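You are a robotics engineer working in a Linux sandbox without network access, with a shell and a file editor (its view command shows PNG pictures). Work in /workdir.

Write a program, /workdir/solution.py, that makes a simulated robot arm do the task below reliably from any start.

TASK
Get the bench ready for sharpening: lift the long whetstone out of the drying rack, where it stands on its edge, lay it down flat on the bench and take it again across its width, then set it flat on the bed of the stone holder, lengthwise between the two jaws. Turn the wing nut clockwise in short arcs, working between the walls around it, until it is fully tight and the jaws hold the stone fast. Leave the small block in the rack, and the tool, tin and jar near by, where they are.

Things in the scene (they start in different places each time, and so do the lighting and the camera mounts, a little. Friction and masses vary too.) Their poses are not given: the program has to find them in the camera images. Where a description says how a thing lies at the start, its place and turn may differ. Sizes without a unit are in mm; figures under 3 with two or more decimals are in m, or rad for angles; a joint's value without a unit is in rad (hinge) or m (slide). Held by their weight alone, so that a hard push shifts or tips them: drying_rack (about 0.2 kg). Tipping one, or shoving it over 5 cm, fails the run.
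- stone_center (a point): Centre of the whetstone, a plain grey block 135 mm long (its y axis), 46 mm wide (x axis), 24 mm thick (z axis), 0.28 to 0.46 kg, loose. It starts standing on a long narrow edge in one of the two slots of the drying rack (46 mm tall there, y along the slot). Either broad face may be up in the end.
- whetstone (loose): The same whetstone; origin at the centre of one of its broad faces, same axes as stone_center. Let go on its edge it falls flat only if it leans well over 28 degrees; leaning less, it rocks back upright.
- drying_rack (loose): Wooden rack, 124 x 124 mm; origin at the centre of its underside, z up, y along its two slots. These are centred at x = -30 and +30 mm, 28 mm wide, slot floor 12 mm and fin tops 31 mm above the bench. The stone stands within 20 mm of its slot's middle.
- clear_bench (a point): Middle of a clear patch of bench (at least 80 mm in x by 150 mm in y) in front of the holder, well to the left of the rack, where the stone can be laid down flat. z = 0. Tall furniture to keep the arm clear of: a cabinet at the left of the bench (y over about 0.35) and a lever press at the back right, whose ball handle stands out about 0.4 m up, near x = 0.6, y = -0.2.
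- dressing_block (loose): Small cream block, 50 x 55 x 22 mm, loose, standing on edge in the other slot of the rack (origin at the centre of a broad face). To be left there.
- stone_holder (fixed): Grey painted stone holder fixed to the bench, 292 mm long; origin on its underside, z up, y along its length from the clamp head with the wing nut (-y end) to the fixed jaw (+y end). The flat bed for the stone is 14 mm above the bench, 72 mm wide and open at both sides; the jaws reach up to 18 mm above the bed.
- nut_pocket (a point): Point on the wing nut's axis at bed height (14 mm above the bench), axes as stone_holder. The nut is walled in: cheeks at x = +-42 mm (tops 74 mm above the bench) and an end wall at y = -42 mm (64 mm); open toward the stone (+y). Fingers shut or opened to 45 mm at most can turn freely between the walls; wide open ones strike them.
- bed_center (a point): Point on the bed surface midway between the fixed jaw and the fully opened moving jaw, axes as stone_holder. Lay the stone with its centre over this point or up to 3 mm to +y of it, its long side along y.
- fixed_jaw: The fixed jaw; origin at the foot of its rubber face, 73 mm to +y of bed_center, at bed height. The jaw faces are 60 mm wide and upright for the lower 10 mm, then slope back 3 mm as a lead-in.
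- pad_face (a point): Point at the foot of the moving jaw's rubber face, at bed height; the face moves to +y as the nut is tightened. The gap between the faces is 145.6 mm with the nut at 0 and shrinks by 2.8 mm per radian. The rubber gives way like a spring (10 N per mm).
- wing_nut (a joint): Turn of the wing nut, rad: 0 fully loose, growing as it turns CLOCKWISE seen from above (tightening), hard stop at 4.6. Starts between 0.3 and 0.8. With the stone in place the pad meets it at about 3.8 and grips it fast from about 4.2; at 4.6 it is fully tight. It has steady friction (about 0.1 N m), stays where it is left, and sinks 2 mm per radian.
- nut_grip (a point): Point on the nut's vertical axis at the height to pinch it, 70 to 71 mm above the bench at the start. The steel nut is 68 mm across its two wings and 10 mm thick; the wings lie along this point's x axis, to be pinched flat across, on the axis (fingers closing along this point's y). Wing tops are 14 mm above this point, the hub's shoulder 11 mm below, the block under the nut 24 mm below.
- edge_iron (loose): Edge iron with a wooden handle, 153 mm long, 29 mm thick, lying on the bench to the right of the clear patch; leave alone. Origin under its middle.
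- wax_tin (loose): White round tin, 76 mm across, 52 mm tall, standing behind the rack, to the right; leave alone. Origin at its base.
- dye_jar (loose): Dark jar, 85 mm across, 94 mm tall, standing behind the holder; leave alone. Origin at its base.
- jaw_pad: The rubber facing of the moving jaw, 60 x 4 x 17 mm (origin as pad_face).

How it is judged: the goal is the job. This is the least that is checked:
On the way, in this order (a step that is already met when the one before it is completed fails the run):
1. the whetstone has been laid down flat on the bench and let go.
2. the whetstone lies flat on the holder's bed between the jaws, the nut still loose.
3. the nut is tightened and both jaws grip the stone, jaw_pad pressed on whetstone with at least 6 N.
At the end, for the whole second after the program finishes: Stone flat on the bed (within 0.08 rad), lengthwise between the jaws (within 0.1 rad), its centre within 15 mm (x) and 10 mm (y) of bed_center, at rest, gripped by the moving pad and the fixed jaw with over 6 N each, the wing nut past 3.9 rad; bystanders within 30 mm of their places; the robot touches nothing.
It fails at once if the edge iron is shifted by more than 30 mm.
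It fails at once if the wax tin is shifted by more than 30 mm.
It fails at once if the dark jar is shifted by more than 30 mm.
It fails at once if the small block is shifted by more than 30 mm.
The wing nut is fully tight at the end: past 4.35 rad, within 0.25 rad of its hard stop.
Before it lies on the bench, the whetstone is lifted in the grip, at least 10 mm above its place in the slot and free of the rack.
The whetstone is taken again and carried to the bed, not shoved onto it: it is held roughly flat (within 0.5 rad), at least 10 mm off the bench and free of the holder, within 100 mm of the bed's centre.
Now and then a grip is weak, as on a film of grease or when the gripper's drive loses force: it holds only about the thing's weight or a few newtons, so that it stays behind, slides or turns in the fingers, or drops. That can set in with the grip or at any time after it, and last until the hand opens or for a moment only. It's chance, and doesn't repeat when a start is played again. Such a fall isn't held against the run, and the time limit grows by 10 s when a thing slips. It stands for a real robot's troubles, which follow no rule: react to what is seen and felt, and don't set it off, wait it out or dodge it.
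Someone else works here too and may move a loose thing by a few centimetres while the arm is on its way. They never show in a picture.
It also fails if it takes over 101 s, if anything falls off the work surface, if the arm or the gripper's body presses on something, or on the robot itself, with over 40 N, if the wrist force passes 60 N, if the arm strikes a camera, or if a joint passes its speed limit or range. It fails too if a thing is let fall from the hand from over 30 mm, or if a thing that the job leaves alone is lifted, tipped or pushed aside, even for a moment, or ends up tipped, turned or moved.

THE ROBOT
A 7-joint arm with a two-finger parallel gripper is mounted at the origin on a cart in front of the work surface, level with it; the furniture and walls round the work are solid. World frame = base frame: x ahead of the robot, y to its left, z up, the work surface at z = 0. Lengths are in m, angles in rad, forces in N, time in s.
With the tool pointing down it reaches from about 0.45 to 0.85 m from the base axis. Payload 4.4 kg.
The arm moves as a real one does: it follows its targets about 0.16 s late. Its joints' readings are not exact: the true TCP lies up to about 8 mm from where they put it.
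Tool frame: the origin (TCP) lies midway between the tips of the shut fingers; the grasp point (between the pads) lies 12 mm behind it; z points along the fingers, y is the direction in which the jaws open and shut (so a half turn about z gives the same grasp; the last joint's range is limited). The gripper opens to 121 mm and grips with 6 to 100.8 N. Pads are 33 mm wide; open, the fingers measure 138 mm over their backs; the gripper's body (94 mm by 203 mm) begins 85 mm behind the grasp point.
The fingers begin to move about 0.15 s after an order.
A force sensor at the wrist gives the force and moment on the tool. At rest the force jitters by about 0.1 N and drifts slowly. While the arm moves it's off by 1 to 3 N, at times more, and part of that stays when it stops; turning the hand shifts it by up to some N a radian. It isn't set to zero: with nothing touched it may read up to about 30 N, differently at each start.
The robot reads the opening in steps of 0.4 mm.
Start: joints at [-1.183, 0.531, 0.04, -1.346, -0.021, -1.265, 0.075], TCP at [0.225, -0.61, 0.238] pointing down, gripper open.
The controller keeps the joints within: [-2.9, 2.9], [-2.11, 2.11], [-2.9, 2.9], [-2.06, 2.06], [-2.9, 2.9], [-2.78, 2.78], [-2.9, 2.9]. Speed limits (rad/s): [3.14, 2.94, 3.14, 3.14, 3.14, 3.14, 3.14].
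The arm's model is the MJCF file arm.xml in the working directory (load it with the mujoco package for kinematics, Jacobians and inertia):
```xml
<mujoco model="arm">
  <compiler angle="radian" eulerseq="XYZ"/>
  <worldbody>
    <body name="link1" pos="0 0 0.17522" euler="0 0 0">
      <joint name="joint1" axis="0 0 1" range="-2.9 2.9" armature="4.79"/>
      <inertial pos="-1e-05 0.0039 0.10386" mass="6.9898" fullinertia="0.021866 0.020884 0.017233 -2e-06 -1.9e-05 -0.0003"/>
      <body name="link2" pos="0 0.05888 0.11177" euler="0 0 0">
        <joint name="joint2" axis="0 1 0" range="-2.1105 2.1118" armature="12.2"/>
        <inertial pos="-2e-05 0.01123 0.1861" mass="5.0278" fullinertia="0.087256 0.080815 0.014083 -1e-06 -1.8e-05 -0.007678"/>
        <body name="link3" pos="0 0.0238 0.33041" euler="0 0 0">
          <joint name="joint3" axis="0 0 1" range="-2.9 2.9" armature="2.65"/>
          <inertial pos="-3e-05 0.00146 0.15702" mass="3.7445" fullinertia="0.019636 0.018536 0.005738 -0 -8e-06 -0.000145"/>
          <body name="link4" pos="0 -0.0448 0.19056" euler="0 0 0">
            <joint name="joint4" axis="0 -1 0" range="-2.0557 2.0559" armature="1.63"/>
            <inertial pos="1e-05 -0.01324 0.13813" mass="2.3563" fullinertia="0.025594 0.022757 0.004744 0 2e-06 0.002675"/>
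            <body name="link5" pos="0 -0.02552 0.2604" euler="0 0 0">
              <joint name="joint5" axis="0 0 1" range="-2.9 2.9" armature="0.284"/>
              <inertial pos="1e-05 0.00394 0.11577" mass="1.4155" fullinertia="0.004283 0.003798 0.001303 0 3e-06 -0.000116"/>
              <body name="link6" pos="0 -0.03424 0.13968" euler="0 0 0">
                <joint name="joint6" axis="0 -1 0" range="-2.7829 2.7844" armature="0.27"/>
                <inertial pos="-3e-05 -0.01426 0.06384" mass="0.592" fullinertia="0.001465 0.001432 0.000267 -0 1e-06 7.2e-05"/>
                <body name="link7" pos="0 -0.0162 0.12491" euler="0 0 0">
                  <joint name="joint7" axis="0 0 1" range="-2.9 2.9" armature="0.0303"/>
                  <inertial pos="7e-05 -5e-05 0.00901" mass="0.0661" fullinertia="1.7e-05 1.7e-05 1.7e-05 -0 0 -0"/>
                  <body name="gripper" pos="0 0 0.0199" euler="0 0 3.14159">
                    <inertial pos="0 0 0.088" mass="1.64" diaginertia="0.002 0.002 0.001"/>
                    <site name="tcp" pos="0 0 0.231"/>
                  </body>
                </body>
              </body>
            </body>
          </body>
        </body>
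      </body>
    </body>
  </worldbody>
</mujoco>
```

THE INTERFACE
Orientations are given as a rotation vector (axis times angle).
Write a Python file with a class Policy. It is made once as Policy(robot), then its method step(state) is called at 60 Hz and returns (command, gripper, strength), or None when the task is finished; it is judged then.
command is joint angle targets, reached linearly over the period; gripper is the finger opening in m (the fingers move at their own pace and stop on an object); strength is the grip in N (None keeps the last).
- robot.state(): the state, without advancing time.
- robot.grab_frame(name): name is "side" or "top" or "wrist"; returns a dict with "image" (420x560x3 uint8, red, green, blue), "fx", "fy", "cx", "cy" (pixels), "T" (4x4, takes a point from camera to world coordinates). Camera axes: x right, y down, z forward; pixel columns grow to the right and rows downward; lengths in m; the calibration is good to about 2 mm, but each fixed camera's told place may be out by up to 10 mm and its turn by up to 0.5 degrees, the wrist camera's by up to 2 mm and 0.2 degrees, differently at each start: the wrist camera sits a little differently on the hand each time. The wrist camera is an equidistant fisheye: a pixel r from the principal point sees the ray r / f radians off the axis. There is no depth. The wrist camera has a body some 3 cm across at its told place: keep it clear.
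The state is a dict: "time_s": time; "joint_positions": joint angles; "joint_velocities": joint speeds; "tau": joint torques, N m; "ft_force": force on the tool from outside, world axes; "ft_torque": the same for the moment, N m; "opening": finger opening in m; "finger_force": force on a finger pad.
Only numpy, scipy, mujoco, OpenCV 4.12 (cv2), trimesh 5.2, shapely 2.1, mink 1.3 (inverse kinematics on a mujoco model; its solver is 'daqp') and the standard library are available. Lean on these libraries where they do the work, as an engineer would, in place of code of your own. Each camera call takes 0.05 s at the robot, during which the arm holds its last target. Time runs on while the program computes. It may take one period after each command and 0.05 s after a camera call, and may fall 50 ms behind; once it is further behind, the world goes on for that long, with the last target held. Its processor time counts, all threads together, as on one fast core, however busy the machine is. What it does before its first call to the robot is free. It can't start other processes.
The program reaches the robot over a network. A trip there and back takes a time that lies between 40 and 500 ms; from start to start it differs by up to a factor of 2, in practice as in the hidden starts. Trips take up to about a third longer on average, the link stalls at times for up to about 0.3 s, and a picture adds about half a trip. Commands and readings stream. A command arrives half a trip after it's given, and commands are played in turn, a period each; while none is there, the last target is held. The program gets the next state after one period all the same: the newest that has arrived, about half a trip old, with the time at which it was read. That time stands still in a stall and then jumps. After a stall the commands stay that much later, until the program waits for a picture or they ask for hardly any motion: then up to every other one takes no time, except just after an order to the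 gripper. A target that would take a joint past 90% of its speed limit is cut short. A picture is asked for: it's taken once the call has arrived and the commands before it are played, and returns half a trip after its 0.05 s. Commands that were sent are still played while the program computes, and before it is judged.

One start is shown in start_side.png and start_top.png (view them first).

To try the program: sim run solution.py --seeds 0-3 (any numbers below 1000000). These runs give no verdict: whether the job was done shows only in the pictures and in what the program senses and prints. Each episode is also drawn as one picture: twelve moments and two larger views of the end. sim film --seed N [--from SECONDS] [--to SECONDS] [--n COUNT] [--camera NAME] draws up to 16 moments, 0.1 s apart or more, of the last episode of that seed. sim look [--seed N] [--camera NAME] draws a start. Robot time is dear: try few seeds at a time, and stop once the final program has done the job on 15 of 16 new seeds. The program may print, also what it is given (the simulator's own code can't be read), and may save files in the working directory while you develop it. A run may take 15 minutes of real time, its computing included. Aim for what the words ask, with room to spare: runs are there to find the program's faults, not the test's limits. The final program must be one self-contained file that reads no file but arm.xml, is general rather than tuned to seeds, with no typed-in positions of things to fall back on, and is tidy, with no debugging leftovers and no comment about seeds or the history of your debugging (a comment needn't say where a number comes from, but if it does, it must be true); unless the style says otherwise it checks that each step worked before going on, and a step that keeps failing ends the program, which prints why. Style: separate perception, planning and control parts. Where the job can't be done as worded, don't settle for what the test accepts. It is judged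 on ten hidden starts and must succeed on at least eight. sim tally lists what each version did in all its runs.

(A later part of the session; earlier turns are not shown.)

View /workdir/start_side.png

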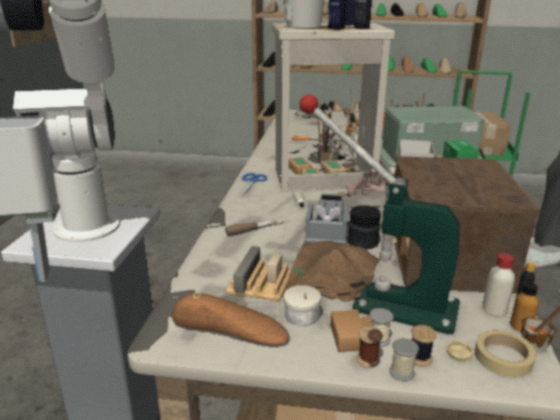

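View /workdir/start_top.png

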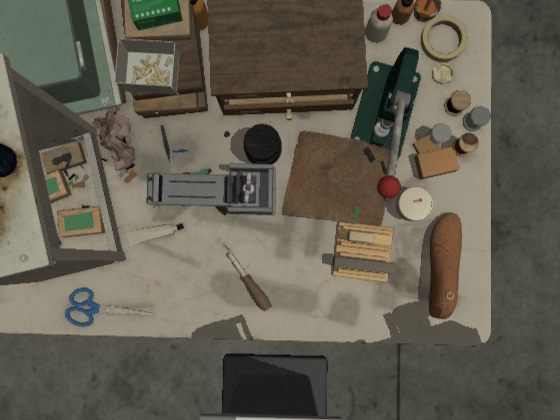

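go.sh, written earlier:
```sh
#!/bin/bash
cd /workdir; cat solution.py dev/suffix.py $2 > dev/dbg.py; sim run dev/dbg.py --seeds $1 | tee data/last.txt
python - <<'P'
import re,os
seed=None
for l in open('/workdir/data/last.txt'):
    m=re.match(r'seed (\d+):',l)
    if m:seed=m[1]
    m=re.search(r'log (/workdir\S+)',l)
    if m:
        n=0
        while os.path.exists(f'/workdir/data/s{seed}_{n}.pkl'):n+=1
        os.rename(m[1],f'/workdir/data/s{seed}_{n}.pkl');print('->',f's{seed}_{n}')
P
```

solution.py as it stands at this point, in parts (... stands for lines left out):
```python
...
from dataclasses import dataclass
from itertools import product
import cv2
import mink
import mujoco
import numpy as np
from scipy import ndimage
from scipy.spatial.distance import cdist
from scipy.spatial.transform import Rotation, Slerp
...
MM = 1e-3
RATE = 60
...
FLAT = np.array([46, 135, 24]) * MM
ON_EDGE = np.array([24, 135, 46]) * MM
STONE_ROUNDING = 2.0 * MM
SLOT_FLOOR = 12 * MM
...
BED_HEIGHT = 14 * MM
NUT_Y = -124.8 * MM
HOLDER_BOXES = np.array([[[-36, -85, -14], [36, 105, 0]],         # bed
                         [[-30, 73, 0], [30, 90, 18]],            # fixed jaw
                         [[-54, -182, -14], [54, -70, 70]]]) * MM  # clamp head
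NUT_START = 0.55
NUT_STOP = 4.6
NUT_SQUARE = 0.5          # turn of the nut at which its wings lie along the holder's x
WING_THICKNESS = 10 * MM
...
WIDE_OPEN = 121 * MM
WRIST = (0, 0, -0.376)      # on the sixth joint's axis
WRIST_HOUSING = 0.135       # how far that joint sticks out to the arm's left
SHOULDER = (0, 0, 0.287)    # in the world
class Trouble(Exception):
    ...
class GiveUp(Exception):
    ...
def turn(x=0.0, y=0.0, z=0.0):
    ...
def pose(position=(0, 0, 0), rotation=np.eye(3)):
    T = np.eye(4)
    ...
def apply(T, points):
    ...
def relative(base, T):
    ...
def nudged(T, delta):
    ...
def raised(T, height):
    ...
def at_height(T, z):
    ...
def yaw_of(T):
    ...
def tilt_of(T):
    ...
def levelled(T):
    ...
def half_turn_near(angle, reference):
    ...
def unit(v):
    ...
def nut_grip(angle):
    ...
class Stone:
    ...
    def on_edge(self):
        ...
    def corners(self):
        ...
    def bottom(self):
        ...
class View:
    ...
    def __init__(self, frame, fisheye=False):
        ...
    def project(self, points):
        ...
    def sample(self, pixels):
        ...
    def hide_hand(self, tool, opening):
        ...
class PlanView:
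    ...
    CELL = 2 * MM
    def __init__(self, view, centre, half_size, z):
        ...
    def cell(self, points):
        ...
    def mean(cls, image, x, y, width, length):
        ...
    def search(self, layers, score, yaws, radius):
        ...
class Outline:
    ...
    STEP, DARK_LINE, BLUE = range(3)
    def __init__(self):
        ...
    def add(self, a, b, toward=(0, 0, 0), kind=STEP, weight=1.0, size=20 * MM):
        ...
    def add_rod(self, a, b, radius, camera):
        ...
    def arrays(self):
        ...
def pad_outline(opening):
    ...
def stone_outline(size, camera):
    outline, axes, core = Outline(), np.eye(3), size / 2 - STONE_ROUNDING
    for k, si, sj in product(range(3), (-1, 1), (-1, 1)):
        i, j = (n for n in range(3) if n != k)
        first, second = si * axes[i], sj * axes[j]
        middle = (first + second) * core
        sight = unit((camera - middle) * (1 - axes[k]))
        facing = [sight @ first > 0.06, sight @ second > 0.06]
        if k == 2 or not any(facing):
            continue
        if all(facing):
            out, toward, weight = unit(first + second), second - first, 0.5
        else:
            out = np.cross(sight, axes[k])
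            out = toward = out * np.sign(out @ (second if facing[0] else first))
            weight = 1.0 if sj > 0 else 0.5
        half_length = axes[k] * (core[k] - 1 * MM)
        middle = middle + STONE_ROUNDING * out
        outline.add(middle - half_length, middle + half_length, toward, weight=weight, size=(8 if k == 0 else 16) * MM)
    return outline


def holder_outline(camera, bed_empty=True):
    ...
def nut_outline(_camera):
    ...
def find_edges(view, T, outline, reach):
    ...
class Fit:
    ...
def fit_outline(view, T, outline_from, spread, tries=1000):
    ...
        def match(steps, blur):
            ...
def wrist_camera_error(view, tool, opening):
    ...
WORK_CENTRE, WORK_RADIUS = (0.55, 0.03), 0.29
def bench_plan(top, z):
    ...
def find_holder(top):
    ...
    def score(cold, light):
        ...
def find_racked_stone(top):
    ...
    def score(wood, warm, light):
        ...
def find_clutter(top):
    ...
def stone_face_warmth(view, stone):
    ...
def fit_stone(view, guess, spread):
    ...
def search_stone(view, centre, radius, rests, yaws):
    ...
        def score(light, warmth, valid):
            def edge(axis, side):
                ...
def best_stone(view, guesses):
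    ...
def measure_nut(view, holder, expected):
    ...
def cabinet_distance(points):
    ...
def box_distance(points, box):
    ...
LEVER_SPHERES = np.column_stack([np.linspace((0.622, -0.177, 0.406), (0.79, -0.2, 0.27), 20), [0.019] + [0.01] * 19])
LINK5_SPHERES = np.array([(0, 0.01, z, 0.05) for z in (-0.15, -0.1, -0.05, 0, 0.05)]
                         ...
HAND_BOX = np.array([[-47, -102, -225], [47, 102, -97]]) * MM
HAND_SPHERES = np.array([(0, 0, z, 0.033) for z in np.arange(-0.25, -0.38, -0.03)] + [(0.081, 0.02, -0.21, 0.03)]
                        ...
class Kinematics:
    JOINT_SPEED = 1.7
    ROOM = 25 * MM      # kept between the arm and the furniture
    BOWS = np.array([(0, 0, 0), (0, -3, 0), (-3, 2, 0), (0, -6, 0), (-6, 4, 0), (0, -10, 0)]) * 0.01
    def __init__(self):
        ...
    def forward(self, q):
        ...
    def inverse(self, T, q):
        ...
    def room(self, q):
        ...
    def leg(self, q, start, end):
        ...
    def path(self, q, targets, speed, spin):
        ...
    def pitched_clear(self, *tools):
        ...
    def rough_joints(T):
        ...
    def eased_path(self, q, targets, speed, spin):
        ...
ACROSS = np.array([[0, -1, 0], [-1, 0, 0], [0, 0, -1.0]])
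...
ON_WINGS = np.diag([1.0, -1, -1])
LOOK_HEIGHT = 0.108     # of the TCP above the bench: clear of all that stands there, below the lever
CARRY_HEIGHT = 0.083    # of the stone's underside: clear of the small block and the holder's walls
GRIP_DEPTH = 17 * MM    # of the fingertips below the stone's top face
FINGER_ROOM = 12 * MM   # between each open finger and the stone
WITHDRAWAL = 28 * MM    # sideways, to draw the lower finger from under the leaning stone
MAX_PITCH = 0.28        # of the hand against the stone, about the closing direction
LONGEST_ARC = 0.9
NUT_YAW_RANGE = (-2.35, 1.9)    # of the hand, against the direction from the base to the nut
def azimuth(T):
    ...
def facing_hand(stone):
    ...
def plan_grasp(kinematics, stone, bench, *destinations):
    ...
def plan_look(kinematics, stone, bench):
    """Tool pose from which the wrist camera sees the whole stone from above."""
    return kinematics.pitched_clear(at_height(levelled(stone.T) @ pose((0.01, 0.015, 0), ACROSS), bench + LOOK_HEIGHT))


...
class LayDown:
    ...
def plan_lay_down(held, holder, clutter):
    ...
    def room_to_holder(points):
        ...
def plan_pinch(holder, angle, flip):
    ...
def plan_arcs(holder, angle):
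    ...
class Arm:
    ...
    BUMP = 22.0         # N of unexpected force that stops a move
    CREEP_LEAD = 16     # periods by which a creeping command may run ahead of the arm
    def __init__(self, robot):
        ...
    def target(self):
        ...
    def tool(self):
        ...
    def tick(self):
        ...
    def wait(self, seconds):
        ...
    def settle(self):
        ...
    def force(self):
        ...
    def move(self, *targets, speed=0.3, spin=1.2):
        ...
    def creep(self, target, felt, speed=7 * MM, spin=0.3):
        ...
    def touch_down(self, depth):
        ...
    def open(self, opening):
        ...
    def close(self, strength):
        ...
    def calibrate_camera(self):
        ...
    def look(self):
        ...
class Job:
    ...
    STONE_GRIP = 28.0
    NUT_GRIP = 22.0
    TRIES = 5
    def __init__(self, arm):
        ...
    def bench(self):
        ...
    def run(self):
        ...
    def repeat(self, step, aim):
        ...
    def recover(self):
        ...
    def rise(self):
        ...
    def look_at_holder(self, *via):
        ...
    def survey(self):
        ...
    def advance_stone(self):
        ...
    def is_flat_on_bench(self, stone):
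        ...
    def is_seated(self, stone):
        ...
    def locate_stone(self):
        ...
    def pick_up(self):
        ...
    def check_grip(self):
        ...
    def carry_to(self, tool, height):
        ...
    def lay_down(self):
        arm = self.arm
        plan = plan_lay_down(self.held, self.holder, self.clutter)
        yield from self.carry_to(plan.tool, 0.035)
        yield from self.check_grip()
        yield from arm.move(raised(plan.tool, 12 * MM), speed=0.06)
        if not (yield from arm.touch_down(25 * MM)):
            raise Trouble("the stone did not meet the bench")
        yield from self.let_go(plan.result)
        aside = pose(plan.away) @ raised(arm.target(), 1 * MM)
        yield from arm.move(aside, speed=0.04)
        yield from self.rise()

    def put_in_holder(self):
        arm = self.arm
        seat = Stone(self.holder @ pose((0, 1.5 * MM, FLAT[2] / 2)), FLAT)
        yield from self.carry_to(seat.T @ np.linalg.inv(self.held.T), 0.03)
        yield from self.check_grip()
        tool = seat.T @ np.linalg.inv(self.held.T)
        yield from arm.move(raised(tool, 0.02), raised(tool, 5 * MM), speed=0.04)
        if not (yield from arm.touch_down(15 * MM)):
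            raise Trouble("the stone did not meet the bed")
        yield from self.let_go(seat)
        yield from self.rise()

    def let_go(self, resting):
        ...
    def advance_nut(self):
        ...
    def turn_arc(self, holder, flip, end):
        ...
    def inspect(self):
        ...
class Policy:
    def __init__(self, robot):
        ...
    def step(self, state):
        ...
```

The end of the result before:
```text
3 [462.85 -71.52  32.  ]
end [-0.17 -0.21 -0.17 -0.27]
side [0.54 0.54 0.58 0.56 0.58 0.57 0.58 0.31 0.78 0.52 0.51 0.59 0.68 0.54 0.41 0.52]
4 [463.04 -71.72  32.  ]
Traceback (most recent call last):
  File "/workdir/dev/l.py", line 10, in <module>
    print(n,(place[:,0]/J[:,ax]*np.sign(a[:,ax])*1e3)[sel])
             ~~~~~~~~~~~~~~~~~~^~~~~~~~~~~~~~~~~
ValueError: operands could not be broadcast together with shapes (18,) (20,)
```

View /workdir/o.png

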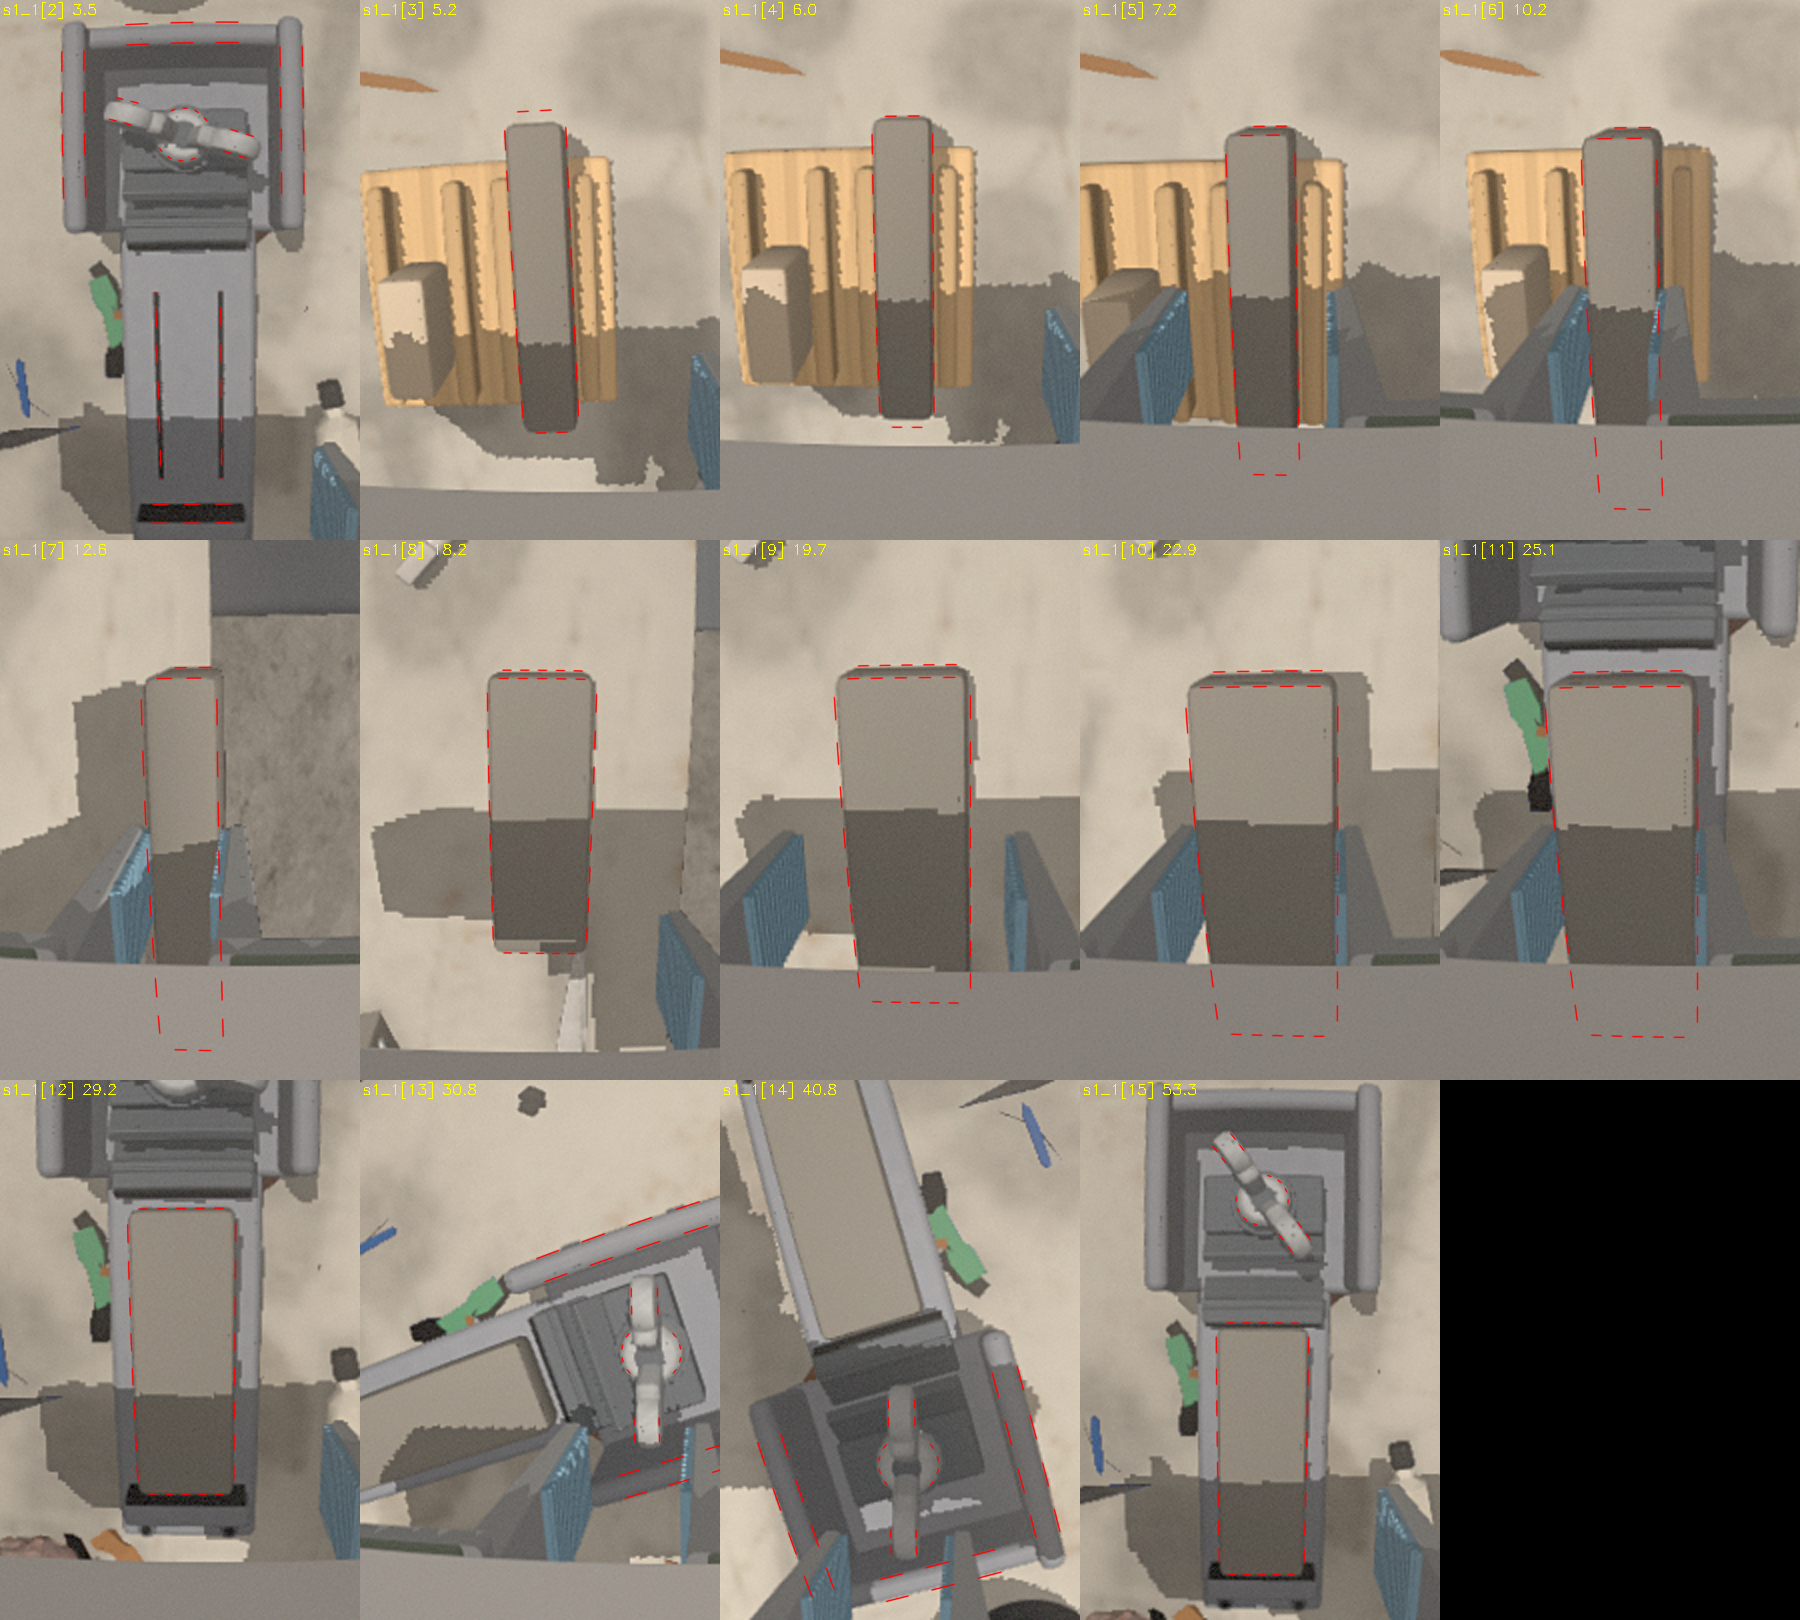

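```bash
cd /workdir; python - <<'E'
s=open('solution.py').read()
s=s.replace('''        middle = middle + STONE_ROUNDING * out
        outline.add(middle - half_length, middle + half_length, toward, weight=weight, size=(8 if k == 0 else 16) * MM)
''','''        middle = middle + (STONE_ROUNDING + 0.35 * MM) * out      # the shaded rim makes it look a little larger
        outline.add(middle - half_length, middle + half_length, toward, weight=weight, size=(size[0] / 6, 16 * MM)[k])
''')
s=s.replace('''    return kinematics.pitched_clear(at_height(levelled(stone.T) @ pose((0.01, 0.015, 0), ACROSS), bench + LOOK_HEIGHT))''','''    above = levelled(stone.T) @ pose((0.015, 0.042 if stone.on_edge else 0.022, 0), ACROSS)
    return kinematics.pitched_clear(at_height(above, bench + LOOK_HEIGHT))''')
s=s.replace("raised(plan.tool, 12 * MM), speed=0.06","raised(plan.tool, 16 * MM), speed=0.06").replace("arm.touch_down(25 * MM)","arm.touch_down(30 * MM)")
s=s.replace("raised(tool, 5 * MM), speed=0.04","raised(tool, 8 * MM), speed=0.04").replace("arm.touch_down(15 * MM)","arm.touch_down(18 * MM)")
open('solution.py','w').write(s)
E
cat > dev/touch.py <<'E'
_sv=Job.survey
def _s(self):
    yield from _sv(self); arm=self.arm; arm.opening=0.0; back=arm.target()
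    T=arm.kinematics.pitched_clear(self.holder@pose((0,-.03,.012),ACROSS))
    yield from arm.move(raised(T,.03),T,speed=.15); yield from arm.touch_down(.025); yield from arm.wait(.2)
    t=arm.tool(); print('bed touch - vision (mm)',(t[2,3]-.0165*np.sin(tilt_of(t))-self.holder[2,3])*1e3,'vision',self.holder[2,3]*1e3,'pitch',tilt_of(t))
    yield from arm.move(back)
Job.survey=_s
E
dev/go.sh 3 dev/touch.py; dev/go.sh 14 dev/touch.py;  dev/go.sh 20 dev/touch.py; python dev/rep.py s3_0 s14_0 s20_0 | cut -c1-170
```

```text
seed 3: stopped at 101.01 s: out of time (101.01 s, 1.02 s of it while the program computed)
  peaks (forces smoothed over 0.04 s; joint_speed as a share of its limit): {'wrist_N': 17.71, 'joint_speed': 0.46}
  printed:
    bed touch - vision (mm) -3.4347810340042 vision 15.302664297766183 pitch 0.00011125679964065093
    log /workdir/data/run_217761092_2373.pkl
seed 3 drawn, picture: /workdir/pics/film_5_3.png
1 run
-> s3_0
seed 14: stopped at 121.01 s: out of time (121.01 s, 1.14 s of it while the program computed)
  peaks (forces smoothed over 0.04 s; joint_speed as a share of its limit): {'wrist_N': 14.87, 'joint_speed': 0.48}
  printed:
    bed touch - vision (mm) -3.0796074733583887 vision 14.860783063895662 pitch 0.00010481962643272838
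    log /workdir/data/run_217896547_2397.pkl
    51.0 s: the stone slipped from the fingers.
    106.1 s: the stone did not meet the bed.
seed 14 drawn, picture: /workdir/pics/film_6_14.png
1 run
-> s14_0
seed 20: ran (64.57 s, 0.54 s of it while the program computed)
  peaks (forces smoothed over 0.04 s; joint_speed as a share of its limit): {'wrist_N': 17.73, 'joint_speed': 0.54}
  printed:
    bed touch - vision (mm) -5.829184116586684 vision 17.684500572230032 pitch 0.00011912045584594584
    log /workdir/data/run_218051773_2426.pkl
    Done: the stone is clamped, nut at 4.59 rad.
seed 20 drawn, picture: /workdir/pics/film_7_20.png
1 run
-> s20_0
== s3_0 cam err [ 0.1 -0.3 -2. ]
  0.00 survey  tcp [ 225.3 -609.7  238. ] yaw -1.217
  0.00    [0] wrist_camera_error  sc 0.81 seen 1.00 pos [ 225.7 -609.7  240. ] yaw -1.217 d [ 0.1 -0.3 -2. ] mrad [ 0. -0. -0.]
  3.43    [2] survey  sc 0.78 seen 0.93 pos [639.6 137.   15.3] yaw -0.096 d [ 0.   1.1 -1.8] mrad [-7.9  0.3 -0.2]
  3.43    [2] nut  sc 0.47 seen 1.00 pos [626.9  12.6  72.8] yaw -0.253 d [-0.6 -0.9  0. ] mrad [ -0.   0. 104.]
  8.09 creep True tcp [636.7 107.1  11.9] yaw -1.667 dF [-4.   0.7 16.5]
  9.11 locate_stone  tcp [654.9 116.3 107.4] yaw -1.670
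 10.38    [3] stone ['best_stone', 'locate_stone'] sc 0.84 seen 1.00 pos [ 562.6 -187.6   29.7] yaw -0.221 d [-0.5  0.  -6.6] mrad [ 3.4  0.1 79.5]
 10.67 pick_up  tcp [ 581.6 -150.2  109.7] yaw -1.811
 11.79    [4] stone ['pick_up', 'w'] sc 0.77 seen 0.58 pos [ 561.8 -187.    29.7] yaw -0.219 d [-0.9  0.4  0. ] mrad [-0.  -0.   1.5]
 13.89 close 0.023854999999999998 tcp [ 561.9 -187.3   37.4] yaw -1.790 dF [-0.9  0.  -5. ]
 14.93    [5] stone ['check_grip', 'w'] sc 0.76 seen 0.33 pos [ 560.9 -186.1  110.2] yaw -0.221 d [-0.8  0.7  3. ] mrad [-0.  -0.  -1.9]
 15.47 lay_down  tcp [ 561.6 -187.   114.9] yaw -1.790
 18.18    [6] stone ['check_grip', 'w'] sc 0.80 seen 0.33 pos [385.2 206.3  63.5] yaw -0.362 d [-0.6  0.7  1.9] mrad [-0.   0.  -1.2]
 23.00 creep True tcp [389.1 204.   27.9] yaw -1.796 dF [ 4.6  0.  17.8]
 25.32 locate_stone  tcp [416.  194.5  82.1] yaw -1.796
 26.61    [7] stone ['best_stone', 'locate_stone'] sc 0.78 seen 1.00 pos [400.7 201.1   6.8] yaw -0.359 d [ 0.2  3.3 -6.5] mrad [-9.3  3.  60.6]
 26.90 pick_up  tcp [421.9 215.7 109.2] yaw -1.930
 28.23    [8] stone ['pick_up', 'w'] sc 0.76 seen 0.65 pos [400.  201.7   6.8] yaw -0.355 d [-0.9  0.3 -0. ] mrad [-0.  -0.   4.1]
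 30.40 close 0.045875 tcp [400.1 201.7   2.6] yaw -1.926 dF [ 0.7 -0.4 -5.3]
 31.73    [9] stone ['check_grip', 'w'] sc 0.71 seen 0.35 pos [400.5 202.7  94.4] yaw -0.357 d [-0.   0.6 -2.5] mrad [ 0.   0.  -1.5]
 31.98 put_in_holder  tcp [399.9 201.6  92.4] yaw -1.926
 33.86    [10] stone ['check_grip', 'w'] sc 0.70 seen 0.35 pos [639.2 138.9  55.8] yaw -0.095 d [ 0.1  0.5 -1.7] mrad [-0.   0.   0.5]
 37.92 creep True tcp [639.9 138.5  17.3] yaw -1.666 dF [-3.9 -0.1 16.9]
 39.26 locate_stone  tcp [640.2 138.5  81.6] yaw -1.667
 39.88    [11] stone ['best_stone', 'locate_stone'] sc 0.76 seen 1.00 pos [640.1 137.6  20. ] yaw -0.097 d [ 0.4  3.1 -7.3] mrad [-6.8  1.6 -0.9]
 40.17 pick_up  tcp [656.2 159.  108.7] yaw -1.666
 41.33    [12] stone ['pick_up', 'w'] sc 0.75 seen 0.65 pos [640.2 138.2  20. ] yaw -0.097 d [0.  0.6 0. ] mrad [ 0.  -0.  -0.6]
 43.39 close 0.045875 tcp [640.3 138.2  15.1] yaw -1.668 dF [ 0.2 -0.2 -6.2]
 44.63    [13] stone ['check_grip', 'w'] sc 0.69 seen 0.35 pos [640.3 138.6  94.4] yaw -0.097 d [ 0.2  0.4 -2.2] mrad [ 0.  -0.   0.5]
 44.92 put_in_holder  tcp [640.  138.2  91.6] yaw -1.668
 45.64    [14] stone ['check_grip', 'w'] sc 0.69 seen 0.35 pos [639.2 136.4  55.8] yaw -0.096 d [ 0.1 -1.9 -0.9] mrad [ 0.  -0.   0.1]
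 49.88 creep True tcp [639.8 138.6  15.1] yaw -1.667 dF [-3.9  0.2 16.7]
 51.23 locate_stone  tcp [640.4 138.7  81.4] yaw -1.667
 51.83    [15] stone ['best_stone', 'locate_stone'] sc 0.76 seen 1.00 pos [639.6 137.9  20.2] yaw -0.097 d [-0.1  3.4 -7.1] mrad [-6.2  2.5 -0.9]
 52.11 pick_up  tcp [656.2 159.1 108.4] yaw -1.666
 53.33    [16] stone ['pick_up', 'w'] sc 0.74 seen 0.65 pos [639.6 138.6  20.2] yaw -0.097 d [-0.   0.7  0. ] mrad [ 0.  -0.   0.2]
 55.38 close 0.045875 tcp [639.7 138.7  15.3] yaw -1.667 dF [-0.3 -0.7 -5.4]
 56.58    [17] stone ['check_grip', 'w'] sc 0.72 seen 0.35 pos [639.6 138.9  94.3] yaw -0.096 d [ 0.1  0.2 -2.1] mrad [-0. -0.  1.]
 56.85 put_in_holder  tcp [639.3 138.7  91.5] yaw -1.667
 57.60    [18] stone ['check_grip', 'w'] sc 0.66 seen 0.35 pos [639.5 138.7  56.1] yaw -0.095 d [ 0.1  0.2 -0.6] mrad [0.  0.  0.1]
 61.94 creep True tcp [639.8 138.5  15.3] yaw -1.667 dF [-4.5  1.3 18.8]
 63.30 locate_stone  tcp [640.4 138.6  80.7] yaw -1.667
 63.93    [19] stone ['best_stone', 'locate_stone'] sc 0.76 seen 1.00 pos [639.6 137.6  20.2] yaw -0.095 d [-0.1  3.2 -7.1] mrad [ -6.2   2.4 -59.1]
 64.19 pick_up  tcp [656.3 158.7 108.5] yaw -1.667
 65.38    [20] stone ['pick_up', 'w'] sc 0.74 seen 0.65 pos [639.7 138.4  20.2] yaw -0.096 d [0.1 0.8 0. ] mrad [-0.  -0.  -0.7]
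 67.71 close 0.045875 tcp [639.7 138.5  15.2] yaw -1.666 dF [-0.8  0.2 -5.9]
 68.89    [21] stone ['check_grip', 'w'] sc 0.72 seen 0.35 pos [639.8 138.6  94.3] yaw -0.095 d [ 0.2  0.3 -2.1] mrad [0.  0.  0.8]
 69.16 put_in_holder  tcp [639.5 138.3  91.5] yaw -1.666
 69.89    [22] stone ['check_grip', 'w'] sc 0.69 seen 0.35 pos [639.3 136.3  55.7] yaw -0.095 d [ 0.1 -2.  -1. ] mrad [-0.   0.   0.5]
 74.15 creep True tcp [639.8 138.5  15.2] yaw -1.667 dF [-3.9  0.5 16.9]
 75.47 locate_stone  tcp [640.3 138.6  76.4] yaw -1.667
 76.09    [23] stone ['best_stone', 'locate_stone'] sc 0.77 seen 1.00 pos [639.6 137.7  20. ] yaw -0.095 d [-0.1  3.2 -7.3] mrad [ -7.3   0.8 -59.5]
 76.40 pick_up  tcp [656.3 159.2 108.5] yaw -1.666
 77.65    [24] stone ['pick_up', 'w'] sc 0.75 seen 0.65 pos [639.7 138.4  20. ] yaw -0.094 d [ 0.1  0.7 -0. ] mrad [0. 0. 1.]
 79.78 close 0.045875 tcp [639.8 138.4  15.1] yaw -1.665 dF [-0.7  0.5 -6.6]
 80.97    [25] stone ['check_grip', 'w'] sc 0.70 seen 0.35 pos [639.7 138.8  94.4] yaw -0.094 d [ 0.1  0.3 -2. ] mrad [0.  0.  0.7]
 81.25 put_in_holder  tcp [639.4 138.4  91.5] yaw -1.665
 81.97    [26] stone ['check_grip', 'w'] sc 0.70 seen 0.35 pos [639.1 136.3  55.6] yaw -0.095 d [ 0.1 -1.9 -1. ] mrad [-0.  -0.   0.4]
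 86.55 creep True tcp [639.8 138.6  15.1] yaw -1.666 dF [-5.   0.5 20.7]
 87.94 locate_stone  tcp [641.1 138.9  69.7] yaw -1.666
 88.67    [27] stone ['best_stone', 'locate_stone'] sc 0.76 seen 1.00 pos [639.6 137.8  19.9] yaw -0.097 d [ 0.  -0.7 -7.4] mrad [-4.4 -0.  59.1]
 89.00 pick_up  tcp [656.5 158.8 109. ] yaw -1.667
 90.18    [28] stone ['pick_up', 'w'] sc 0.74 seen 0.65 pos [639.8 138.6  19.9] yaw -0.097 d [0.  0.8 0. ] mrad [ 0.  -0.  -0.4]
 92.42 close 0.045875 tcp [639.8 138.5  15. ] yaw -1.668 dF [ 0.3 -0.6  0.8]
 93.63    [29] stone ['check_grip', 'w'] sc 0.71 seen 0.35 pos [640.3 139.3  94.6] yaw -0.096 d [ 0.2  0.3 -1.6] mrad [ 0.  -0.   0.6]
 94.08 put_in_holder  tcp [639.5 138.8  91.3] yaw -1.668
 94.80    [30] stone ['check_grip', 'w'] sc 0.72 seen 0.35 pos [639.3 136.4  56. ] yaw -0.095 d [ 0.1 -2.  -0.7] mrad [0.  0.  0.4]
 98.86 creep True tcp [639.8 138.4  15. ] yaw -1.667 dF [-4.2  0.2 16.8]
== s14_0 cam err [-0.7  0.1 -1.5]
  0.00 survey  tcp [ 225.3 -609.7  238. ] yaw -1.217
  0.00    [0] wrist_camera_error  sc 0.80 seen 1.00 pos [ 225.  -609.1  239.5] yaw -1.217 d [-0.7  0.1 -1.5] mrad [0. 0. 0.]
  3.51    [2] survey  sc 0.74 seen 1.00 pos [650.4 230.7  14.9] yaw 0.030 d [-0. -0.  0.] mrad [-4.5 -0.7  0.3]
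  3.51    [2] nut  sc 0.49 seen 1.00 pos [654.1 106.7  71.9] yaw 0.180 d [0.1 0.5 0. ] mrad [ 0.   0.  10.6]
  7.72 creep True tcp [651.3 200.8  11.8] yaw -1.541 dF [-3.4  0.6 12.5]
  8.74 locate_stone  tcp [668.5 228.3 124.9] yaw -1.549
 10.05    [3] stone ['best_stone', 'locate_stone'] sc 0.77 seen 1.00 pos [515.8 -64.1  29.1] yaw 0.236 d [-0.7  0.6 -6.8] mrad [ 1.5  1.2 55.6]
 10.23 pick_up  tcp [519.2 -18.1 108.8] yaw -1.331
 11.39    [4] stone ['pick_up', 'w'] sc 0.78 seen 0.67 pos [514.7 -63.5  29.1] yaw 0.233 d [-0.9  0.8 -0. ] mrad [-0.   0.  -2.5]
 13.34 close 0.023854999999999998 tcp [515.  -63.5  35.2] yaw -1.338 dF [ 0.8 -1.8 -6.4]
 14.54    [5] stone ['check_grip', 'w'] sc 0.71 seen 0.33 pos [513.8 -63.7 108.6] yaw 0.231 d [-0.8  0.   2. ] mrad [-0.  -0.  -2.2]
 14.72 lay_down  tcp [514.5 -63.5 112.7] yaw -1.338
 16.91    [6] stone ['check_grip', 'w'] sc 0.67 seen 0.33 pos [415.7 229.3  63.7] yaw -0.004 d [-0.4  0.   1.7] mrad [-0.   0.  -1.4]
 21.57 creep True tcp [418.8 229.9  25.5] yaw -1.570 dF [ 5.3  0.8 15.9]
 23.86 locate_stone  tcp [447.7 230.1  93.1] yaw -1.570
 25.11    [7] stone ['best_stone', 'locate_stone'] sc 0.74 seen 1.00 pos [431.  230.9   8.2] yaw 0.008 d [ 0.9  4.9 -4.6] mrad [-21.4  -2.   67.6]
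 25.29 pick_up  tcp [445.3 252.4 108.9] yaw -1.571
 26.52    [8] stone ['pick_up', 'w'] sc 0.74 seen 0.65 pos [430.3 231.3   8.2] yaw 0.003 d [-0.7  0.4  0. ] mrad [ 0.   0.  -4.8]
 28.45 close 0.045875 tcp [430.3 231.3   4.6] yaw -1.568 dF [-0.  -0.3 -5.9]
 29.75    [9] stone ['check_grip', 'w'] sc 0.73 seen 0.35 pos [429.9 230.6  91.5] yaw 0.003 d [-0.1 -0.6 -4.9] mrad [ 0.  -0.   0.1]
 30.07 put_in_holder  tcp [429.8 230.8  92.9] yaw -1.569
 31.81    [10] stone ['check_grip', 'w'] sc 0.65 seen 0.35 pos [650.  231.3  52.6] yaw 0.029 d [ 0.1 -0.8 -4.6] mrad [-0. -0. -1.]
 34.43 creep True tcp [650.4 232.2  25.1] yaw -1.541 dF [-4.4 -1.7 18.1]
 35.73 locate_stone  tcp [651.2 232.1  89.1] yaw -1.541
 36.35    [11] stone ['best_stone', 'locate_stone'] sc 0.68 seen 1.00 pos [650.2 230.4  20.3] yaw 0.027 d [-2.   4.2 -6.6] mrad [ 2.3  0.7 57.3]
 36.58 pick_up  tcp [663.7 255.9 107.8] yaw -1.539
 37.73    [12] stone ['pick_up', 'w'] sc 0.73 seen 0.65 pos [650.5 231.5  20.3] yaw 0.033 d [0.3 1.2 0. ] mrad [-0.  -0.   5.5]
 39.60 close 0.045875 tcp [650.5 231.4  15.7] yaw -1.538 dF [-0.5 -0.6 -5.8]
 40.77    [13] stone ['check_grip', 'w'] sc 0.80 seen 0.35 pos [650.6 231.1  99.2] yaw 0.033 d [ 0.2 -0.3  3.5] mrad [ 0.  -0.   0.5]
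 40.97 put_in_holder  tcp [650.2 231.4  91.1] yaw -1.538
 41.70    [14] stone ['check_grip', 'w'] sc 0.76 seen 0.35 pos [649.9 232.1  54.8] yaw 0.031 d [ 0.   0.3 -1.4] mrad [-0.   0.   0.6]
 45.43 creep True tcp [650.3 232.3  15.8] yaw -1.541 dF [-2.8 -0.3 10. ]
 46.76 locate_stone  tcp [651.1 232.6  91.2] yaw -1.541
 47.35    [15] stone ['best_stone', 'locate_stone'] sc 0.67 seen 1.00 pos [651.  230.5  35.2] yaw 0.034 d [-1.3  0.4  8.3] mrad [23.7  2.3 63.7]
 47.59 pick_up  tcp [664.3 254.3 108.4] yaw -1.541
 48.65    [16] stone ['pick_up', 'w'] sc 0.50 seen 0.65 pos [650.5 231.   35.2] yaw 0.030 d [-0.4  0.4  0. ] mrad [ 0.  -0.  -3.7]
 50.49 close 0.045508 tcp [650.6 231.   30.6] yaw -1.541 dF [-6.8 -1.   3. ]
 50.96 recover  tcp [649.  230.6  35.9] yaw -1.541
 51.54 locate_stone  tcp [650.7 231.1  94.1] yaw -1.541
 52.17    [17] stone ['best_stone', 'locate_stone'] sc 0.70 seen 1.00 pos [649.2 232.5  17.8] yaw 0.027 d [ 0.2 -0.   4.9] mrad [ 0.1 -0.5 57.4]
 52.35 pick_up  tcp [663.  253.  108.5] yaw -1.541
 53.51    [18] stone ['pick_up', 'w'] sc 0.76 seen 0.65 pos [649.8 232.4  17.8] yaw 0.031 d [ 0.6 -0.1  0. ] mrad [ 0.  -0.   3.7]
 55.35 close 0.045875 tcp [649.8 232.6  13.2] yaw -1.540 dF [-0.9  0.5 -6.7]
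 56.57    [19] stone ['check_grip', 'w'] sc 0.80 seen 0.35 pos [650.  231.7 100. ] yaw 0.031 d [ 0.2 -0.6  4.4] mrad [ 0.  -0.   0.9]
 56.77 put_in_holder  tcp [649.6 232.2  90.9] yaw -1.540
 57.50    [20] stone ['check_grip', 'w'] sc 0.78 seen 0.35 pos [649.8 232.   55.8] yaw 0.031 d [ 0.1 -0.1 -0.3] mrad [ 0.  -0.   0.2]
 61.48 creep True tcp [650.3 232.2  13.2] yaw -1.541 dF [-2.3 -0.4 10.3]
 62.77 locate_stone  tcp [651.1 232.7  93. ] yaw -1.541
 63.39    [21] stone ['best_stone', 'locate_stone'] sc 0.70 seen 1.00 pos [650.1 230.5  20.1] yaw 0.027 d [-0.3  4.4 -6.8] mrad [ 4.6  1.  -3.3]
 63.58 pick_up  tcp [664.4 254.1 108.3] yaw -1.541
 64.84    [22] stone ['pick_up', 'w'] sc 0.74 seen 0.65 pos [650.4 231.8  20.1] yaw 0.033 d [0.4 1.2 0. ] mrad [0.  0.  6.1]
 66.69 close 0.045875 tcp [650.5 231.8  15.5] yaw -1.538 dF [-5.2 -0.6  4.8]
 67.88    [23] stone ['check_grip', 'w'] sc 0.81 seen 0.35 pos [650.5 231.4  99.5] yaw 0.033 d [ 0.2 -0.4  3.6] mrad [0.  0.  0.4]
 68.08 put_in_holder  tcp [650.2 231.7  91.2] yaw -1.538
 68.81    [24] stone ['check_grip', 'w'] sc 0.77 seen 0.35 pos [649.9 232.1  54.6] yaw 0.030 d [-0.   0.2 -1.5] mrad [-0.  -0.   0.3]
 72.44 creep True tcp [650.4 232.2  15.5] yaw -1.541 dF [-4.2 -0.8 16.6]
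 73.78 locate_stone  tcp [651.  232.8  87.7] yaw -1.541
 74.39    [25] stone ['best_stone', 'locate_stone'] sc 0.70 seen 1.00 pos [650.1 230.9  20.2] yaw 0.024 d [-2.2  2.7 -6.7] mrad [ 6.5  0.6 53.7]
 74.61 pick_up  tcp [664.3 254.5 108.3] yaw -1.540
 75.85    [26] stone ['pick_up', 'w'] sc 0.73 seen 0.65 pos [650.4 232.2  20.2] yaw 0.031 d [ 0.4  1.3 -0. ] mrad [0.  0.  6.7]
 77.69 close 0.045875 tcp [650.4 232.2  15.6] yaw -1.540 dF [-4.3 -0.3  3.9]
 78.88    [27] stone ['check_grip', 'w'] sc 0.81 seen 0.35 pos [650.5 231.8  99.6] yaw 0.031 d [ 0.2 -0.4  3.6] mrad [-0.  -0.   0.4]
 79.08 put_in_holder  tcp [650.2 232.1  91.4] yaw -1.540
 79.80    [28] stone ['check_grip', 'w'] sc 0.77 seen 0.35 pos [649.9 232.   54.8] yaw 0.030 d [-0.   0.1 -1.4] mrad [-0.  -0.   0.3]
 83.56 creep True tcp [650.3 232.3  15.6] yaw -1.541 dF [-3.6  0.7 14.3]
 84.84 locate_stone  tcp [650.2 232.2  64.3] yaw -1.541
 85.47    [29] stone ['best_stone', 'locate_stone'] sc 0.71 seen 1.00 pos [650.  232.3  19. ] yaw 0.025 d [-0.3  0.1 -7.8] mrad [ -8.2   0.8 -65. ]
 85.83 pick_up  tcp [664.5 254.  108.4] yaw -1.541
 87.12    [30] stone ['pick_up', 'w'] sc 0.74 seen 0.65 pos [650.5 232.3  19. ] yaw 0.032 d [0.5 0.  0. ] mrad [ 0.  -0.   6.6]
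 88.95 close 0.045875 tcp [650.4 232.6  14.4] yaw -1.539 dF [ 1.8 -0.3 -5.6]
 90.15    [31] stone ['check_grip', 'w'] sc 0.81 seen 0.35 pos [650.5 231.7  99.8] yaw 0.032 d [ 0.2 -0.5  3.7] mrad [0. 0. 0.]
 90.36 put_in_holder  tcp [650.3 232.1  91.5] yaw -1.539
 91.09    [32] stone ['check_grip', 'w'] sc 0.78 seen 0.35 pos [649.6 231.7  55.1] yaw 0.030 d [-0.1 -0.  -1. ] mrad [ 0. -0. -0.]
 94.88 creep True tcp [650.4 232.1  14.4] yaw -1.541 dF [-3.5 -0.3 14.4]
 96.17 locate_stone  tcp [651.1 232.7  92.6] yaw -1.541
 96.79    [33] stone ['best_stone', 'locate_stone'] sc 0.71 seen 1.00 pos [650.  231.8  18.9] yaw 0.024 d [-0.3 -0.3 -7.9] mrad [ -6.7   0.3 -66.5]
 97.05 pick_up  tcp [664.5 254.1 108.4] yaw -1.541
 98.35    [34] stone ['pick_up', 'w'] sc 0.75 seen 0.65 pos [650.4 231.9  18.9] yaw 0.029 d [0.4 0.1 0. ] mrad [-0.   0.   5.3]
100.18 close 0.045875 tcp [650.4 232.2  14.3] yaw -1.542 dF [-1.1 -0.4 -6.2]
101.39    [35] stone ['check_grip', 'w'] sc 0.79 seen 0.35 pos [650.5 231.5 100.1] yaw 0.029 d [ 0.2 -0.6  4.1] mrad [0. 0. 0.]
101.57 put_in_holder  tcp [650.1 232.1  91.3] yaw -1.542
102.31    [36] stone ['check_grip', 'w'] sc 0.78 seen 0.35 pos [650.  231.6  55. ] yaw 0.030 d [-0.  -0.  -1.2] mrad [-0.   0.   0.2]
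106.09 creep False tcp [650.3 232.3  14.4] yaw -1.541 dF [-5.  -0.6 18.5]
106.09 recover  tcp [650.3 232.3  14.4] yaw -1.541
106.94 put_in_holder  tcp [650.7 232.8  84.4] yaw -1.541
107.74    [37] stone ['check_grip', 'w'] sc 0.78 seen 0.35 pos [650.  232.   55.1] yaw 0.030 d [-0.  -0.  -1.4] mrad [-0.   0.   0.1]
111.63 creep True tcp [650.3 232.3  14.3] yaw -1.541 dF [-3.4  0.1 14.1]
112.93 locate_stone  tcp [651.1 232.8  94.2] yaw -1.541
113.54    [38] stone ['best_stone', 'locate_stone'] sc 0.70 seen 1.00 pos [650.  231.8  19.2] yaw 0.025 d [-0.3 -0.3 -7.6] mrad [ -8.    1.4 -64.8]
113.73 pick_up  tcp [664.4 254.1 108.4] yaw -1.541
114.92    [39] stone ['pick_up', 'w'] sc 0.74 seen 0.65 pos [650.3 231.9  19.2] yaw 0.027 d [0.3 0.1 0. ] mrad [ 0.  -0.   2.1]
116.76 close 0.045875 tcp [650.4 232.1  14.6] yaw -1.543 dF [-0.6  0.1 -6.5]
117.96    [40] stone ['check_grip', 'w'] sc 0.81 seen 0.35 pos [650.4 231.6  99.3] yaw 0.028 d [ 0.2 -0.4  3.2] mrad [ 0.  -0.   0.6]
118.15 put_in_holder  tcp [650.  232.   91.5] yaw -1.543
== s20_0 cam err [ 0.1 -0.1 -1.7]
  0.00 survey  tcp [ 225.3 -609.7  238. ] yaw -1.217
  0.00    [0] wrist_camera_error  sc 0.81 seen 1.00 pos [ 225.4 -609.7  239.7] yaw -1.217 d [ 0.1 -0.1 -1.7] mrad [-0. -0.  0.]
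  3.37    [2] survey  sc 0.73 seen 0.93 pos [642.5 133.9  17.7] yaw -0.123 d [-0.  0.  0.] mrad [-1.7  0.1 -0. ]
  3.37    [2] nut  sc 0.54 seen 1.00 pos [626.9  11.6  74.4] yaw 0.041 d [-0.2  1.5  0. ] mrad [ -0.   -0.  -55.4]
  8.25 creep True tcp [638.9 104.1  11.9] yaw -1.693 dF [-4.4  0.6 17.8]
  9.27 locate_stone  tcp [658.6 112.8 122.5] yaw -1.706
 10.48    [3] stone ['best_stone', 'locate_stone'] sc 0.83 seen 1.00 pos [ 553.6 -134.8   29. ] yaw 0.646 d [ 0.5  3.8 -9.7] mrad [ -4.4   1.5 -54.2]
 10.68 pick_up  tcp [534.8 -88.2 111.3] yaw -0.931
 11.88    [4] stone ['pick_up', 'w'] sc 0.74 seen 0.67 pos [ 552.6 -135.    29. ] yaw 0.643 d [-0.9  0.5  0. ] mrad [-0.  -0.  -2.9]
 13.79 close 0.023854999999999998 tcp [ 552.7 -135.    35.1] yaw -0.928 dF [-1.8 -0.  -4.7]
 15.03    [5] stone ['check_grip', 'w'] sc 0.70 seen 0.35 pos [ 552.8 -134.8  108.5] yaw 0.643 d [ 0.4 -0.1 -1.1] mrad [ 0.  -0.   0.4]
 15.22 lay_down  tcp [ 552.3 -135.   115.7] yaw -0.928
 17.61    [6] stone ['check_grip', 'w'] sc 0.46 seen 0.33 pos [385.1 179.   64.5] yaw -0.001 d [-0.2 -0.6  0.7] mrad [-0.   0.  -0.2]
 22.28 creep True tcp [388.8 179.9  25.5] yaw -1.571 dF [ 4.6  0.1 15.4]
 24.57 locate_stone  tcp [417.2 180.2  69.6] yaw -1.571
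 25.81    [7] stone ['best_stone', 'locate_stone'] sc 0.60 seen 1.00 pos [400.7 178.8  11. ] yaw 0.002 d [-1.4 -1.3 -4.7] mrad [ -8.1  -0.6 -57.8]
 26.03 pick_up  tcp [414.7 202.9 112. ] yaw -1.569
 27.30    [8] stone ['pick_up', 'w'] sc 0.53 seen 0.65 pos [400.3 179.9  11. ] yaw -0.001 d [-0.4  1.2 -0. ] mrad [ 0.  -0.  -3.5]
 29.32 close 0.045875 tcp [400.4 180.    6.4] yaw -1.572 dF [-1.9  0.1 -3.3]
 30.62    [9] stone ['check_grip', 'w'] sc 0.65 seen 0.35 pos [401.6 181.3  93.9] yaw -0.000 d [ 0.2  0.4 -5.2] mrad [ 0.  -0.   0.7]
 30.86 put_in_holder  tcp [400.7 180.   94.4] yaw -1.572
 32.73    [10] stone ['check_grip', 'w'] sc 0.53 seen 0.35 pos [642.5 136.   56.1] yaw -0.122 d [ 0.2  0.8 -3.8] mrad [ 0. -0.  1.]
 36.48 creep True tcp [642.7 135.4  20.9] yaw -1.694 dF [-4.2  0.7 15.3]
 37.77 locate_stone  tcp [643.5 135.6  92.7] yaw -1.694
 38.40    [11] stone ['best_stone', 'locate_stone'] sc 0.72 seen 1.00 pos [643.5 133.4  33. ] yaw -0.122 d [-0.9 -1.9  3.3] mrad [5.5 1.  1.2]
 38.61 advance_nut  tcp [659.7 155.5 110.8] yaw -1.693
 40.30    [12] advance_nut  sc 0.61 seen 0.76 pos [641.7 133.4  17.3] yaw -0.122 d [-0.8 -0.6 -0.3] mrad [0.  0.  1.2]
 40.30    [12] nut  sc 0.70 seen 1.00 pos [626.9  10.5  74.3] yaw 0.029 d [0.4 1.  0. ] mrad [ 0.   0.  37.2]
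 41.79 turn_arc  tcp [626.5   9.5  76.1] yaw 0.028
 42.56 close 0.009909 tcp [626.6  11.   70.3] yaw 0.028 dF [-0.5 13.6  5.5]
 44.69 turn_arc  tcp [626.8   9.7  68.8] yaw -0.822
 45.33 close 0.009909 tcp [627.8  10.5  68.6] yaw -0.821 dF [ 9.4  2.5 -0.8]
 48.01 advance_nut  tcp [626.4   8.7  96.1] yaw -1.672
 50.42    [13] advance_nut  sc 0.64 seen 0.60 pos [642.  132.7  17.9] yaw -0.123 d [-0.4 -1.3  0.2] mrad [0.  0.  0.2]
 50.42    [13] nut  sc 0.53 seen 1.00 pos [627.5  10.3  71.4] yaw -1.696 d [-1.6  0.5  0. ] mrad [ 0.  -0.  24.8]
 51.89 turn_arc  tcp [626.5   9.2  73.1] yaw 1.446
 52.69 close 0.009909 tcp [627.1   9.1  67.3] yaw 1.446 dF [ 2.   0.8 -4.6]
 54.77 turn_arc  tcp [626.3   8.9  65.7] yaw 0.603
 55.39 close 0.009909 tcp [625.8   9.9  65.5] yaw 0.603 dF [-10.3   9.8  11.4]
 57.50 turn_arc  tcp [627.    8.7  64.1] yaw -0.238
 58.12 close 0.009909 tcp [627.7  10.9  64. ] yaw -0.239 dF [7.4 9.9 1. ]
 60.83 creep True tcp [627.5  10.7  62.4] yaw -1.096 dF [-0.8 -6.4  1.3]
 61.89 inspect  tcp [626.7   8.2  93.5] yaw -1.096
 62.94    [14] nut  sc 0.61 seen 1.00 pos [628.3  11.4  66.1] yaw 2.075 d [ 0.9 -1.6  0. ] mrad [ 0.   0.  79.9]
 62.94    [14] stone ['best_stone', 'inspect'] sc 0.72 seen 1.00 pos [644.5 137.5  35.4] yaw -0.125 d [0.5 4.2 2.4] mrad [-12.1  -0.4  -3.8]
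```

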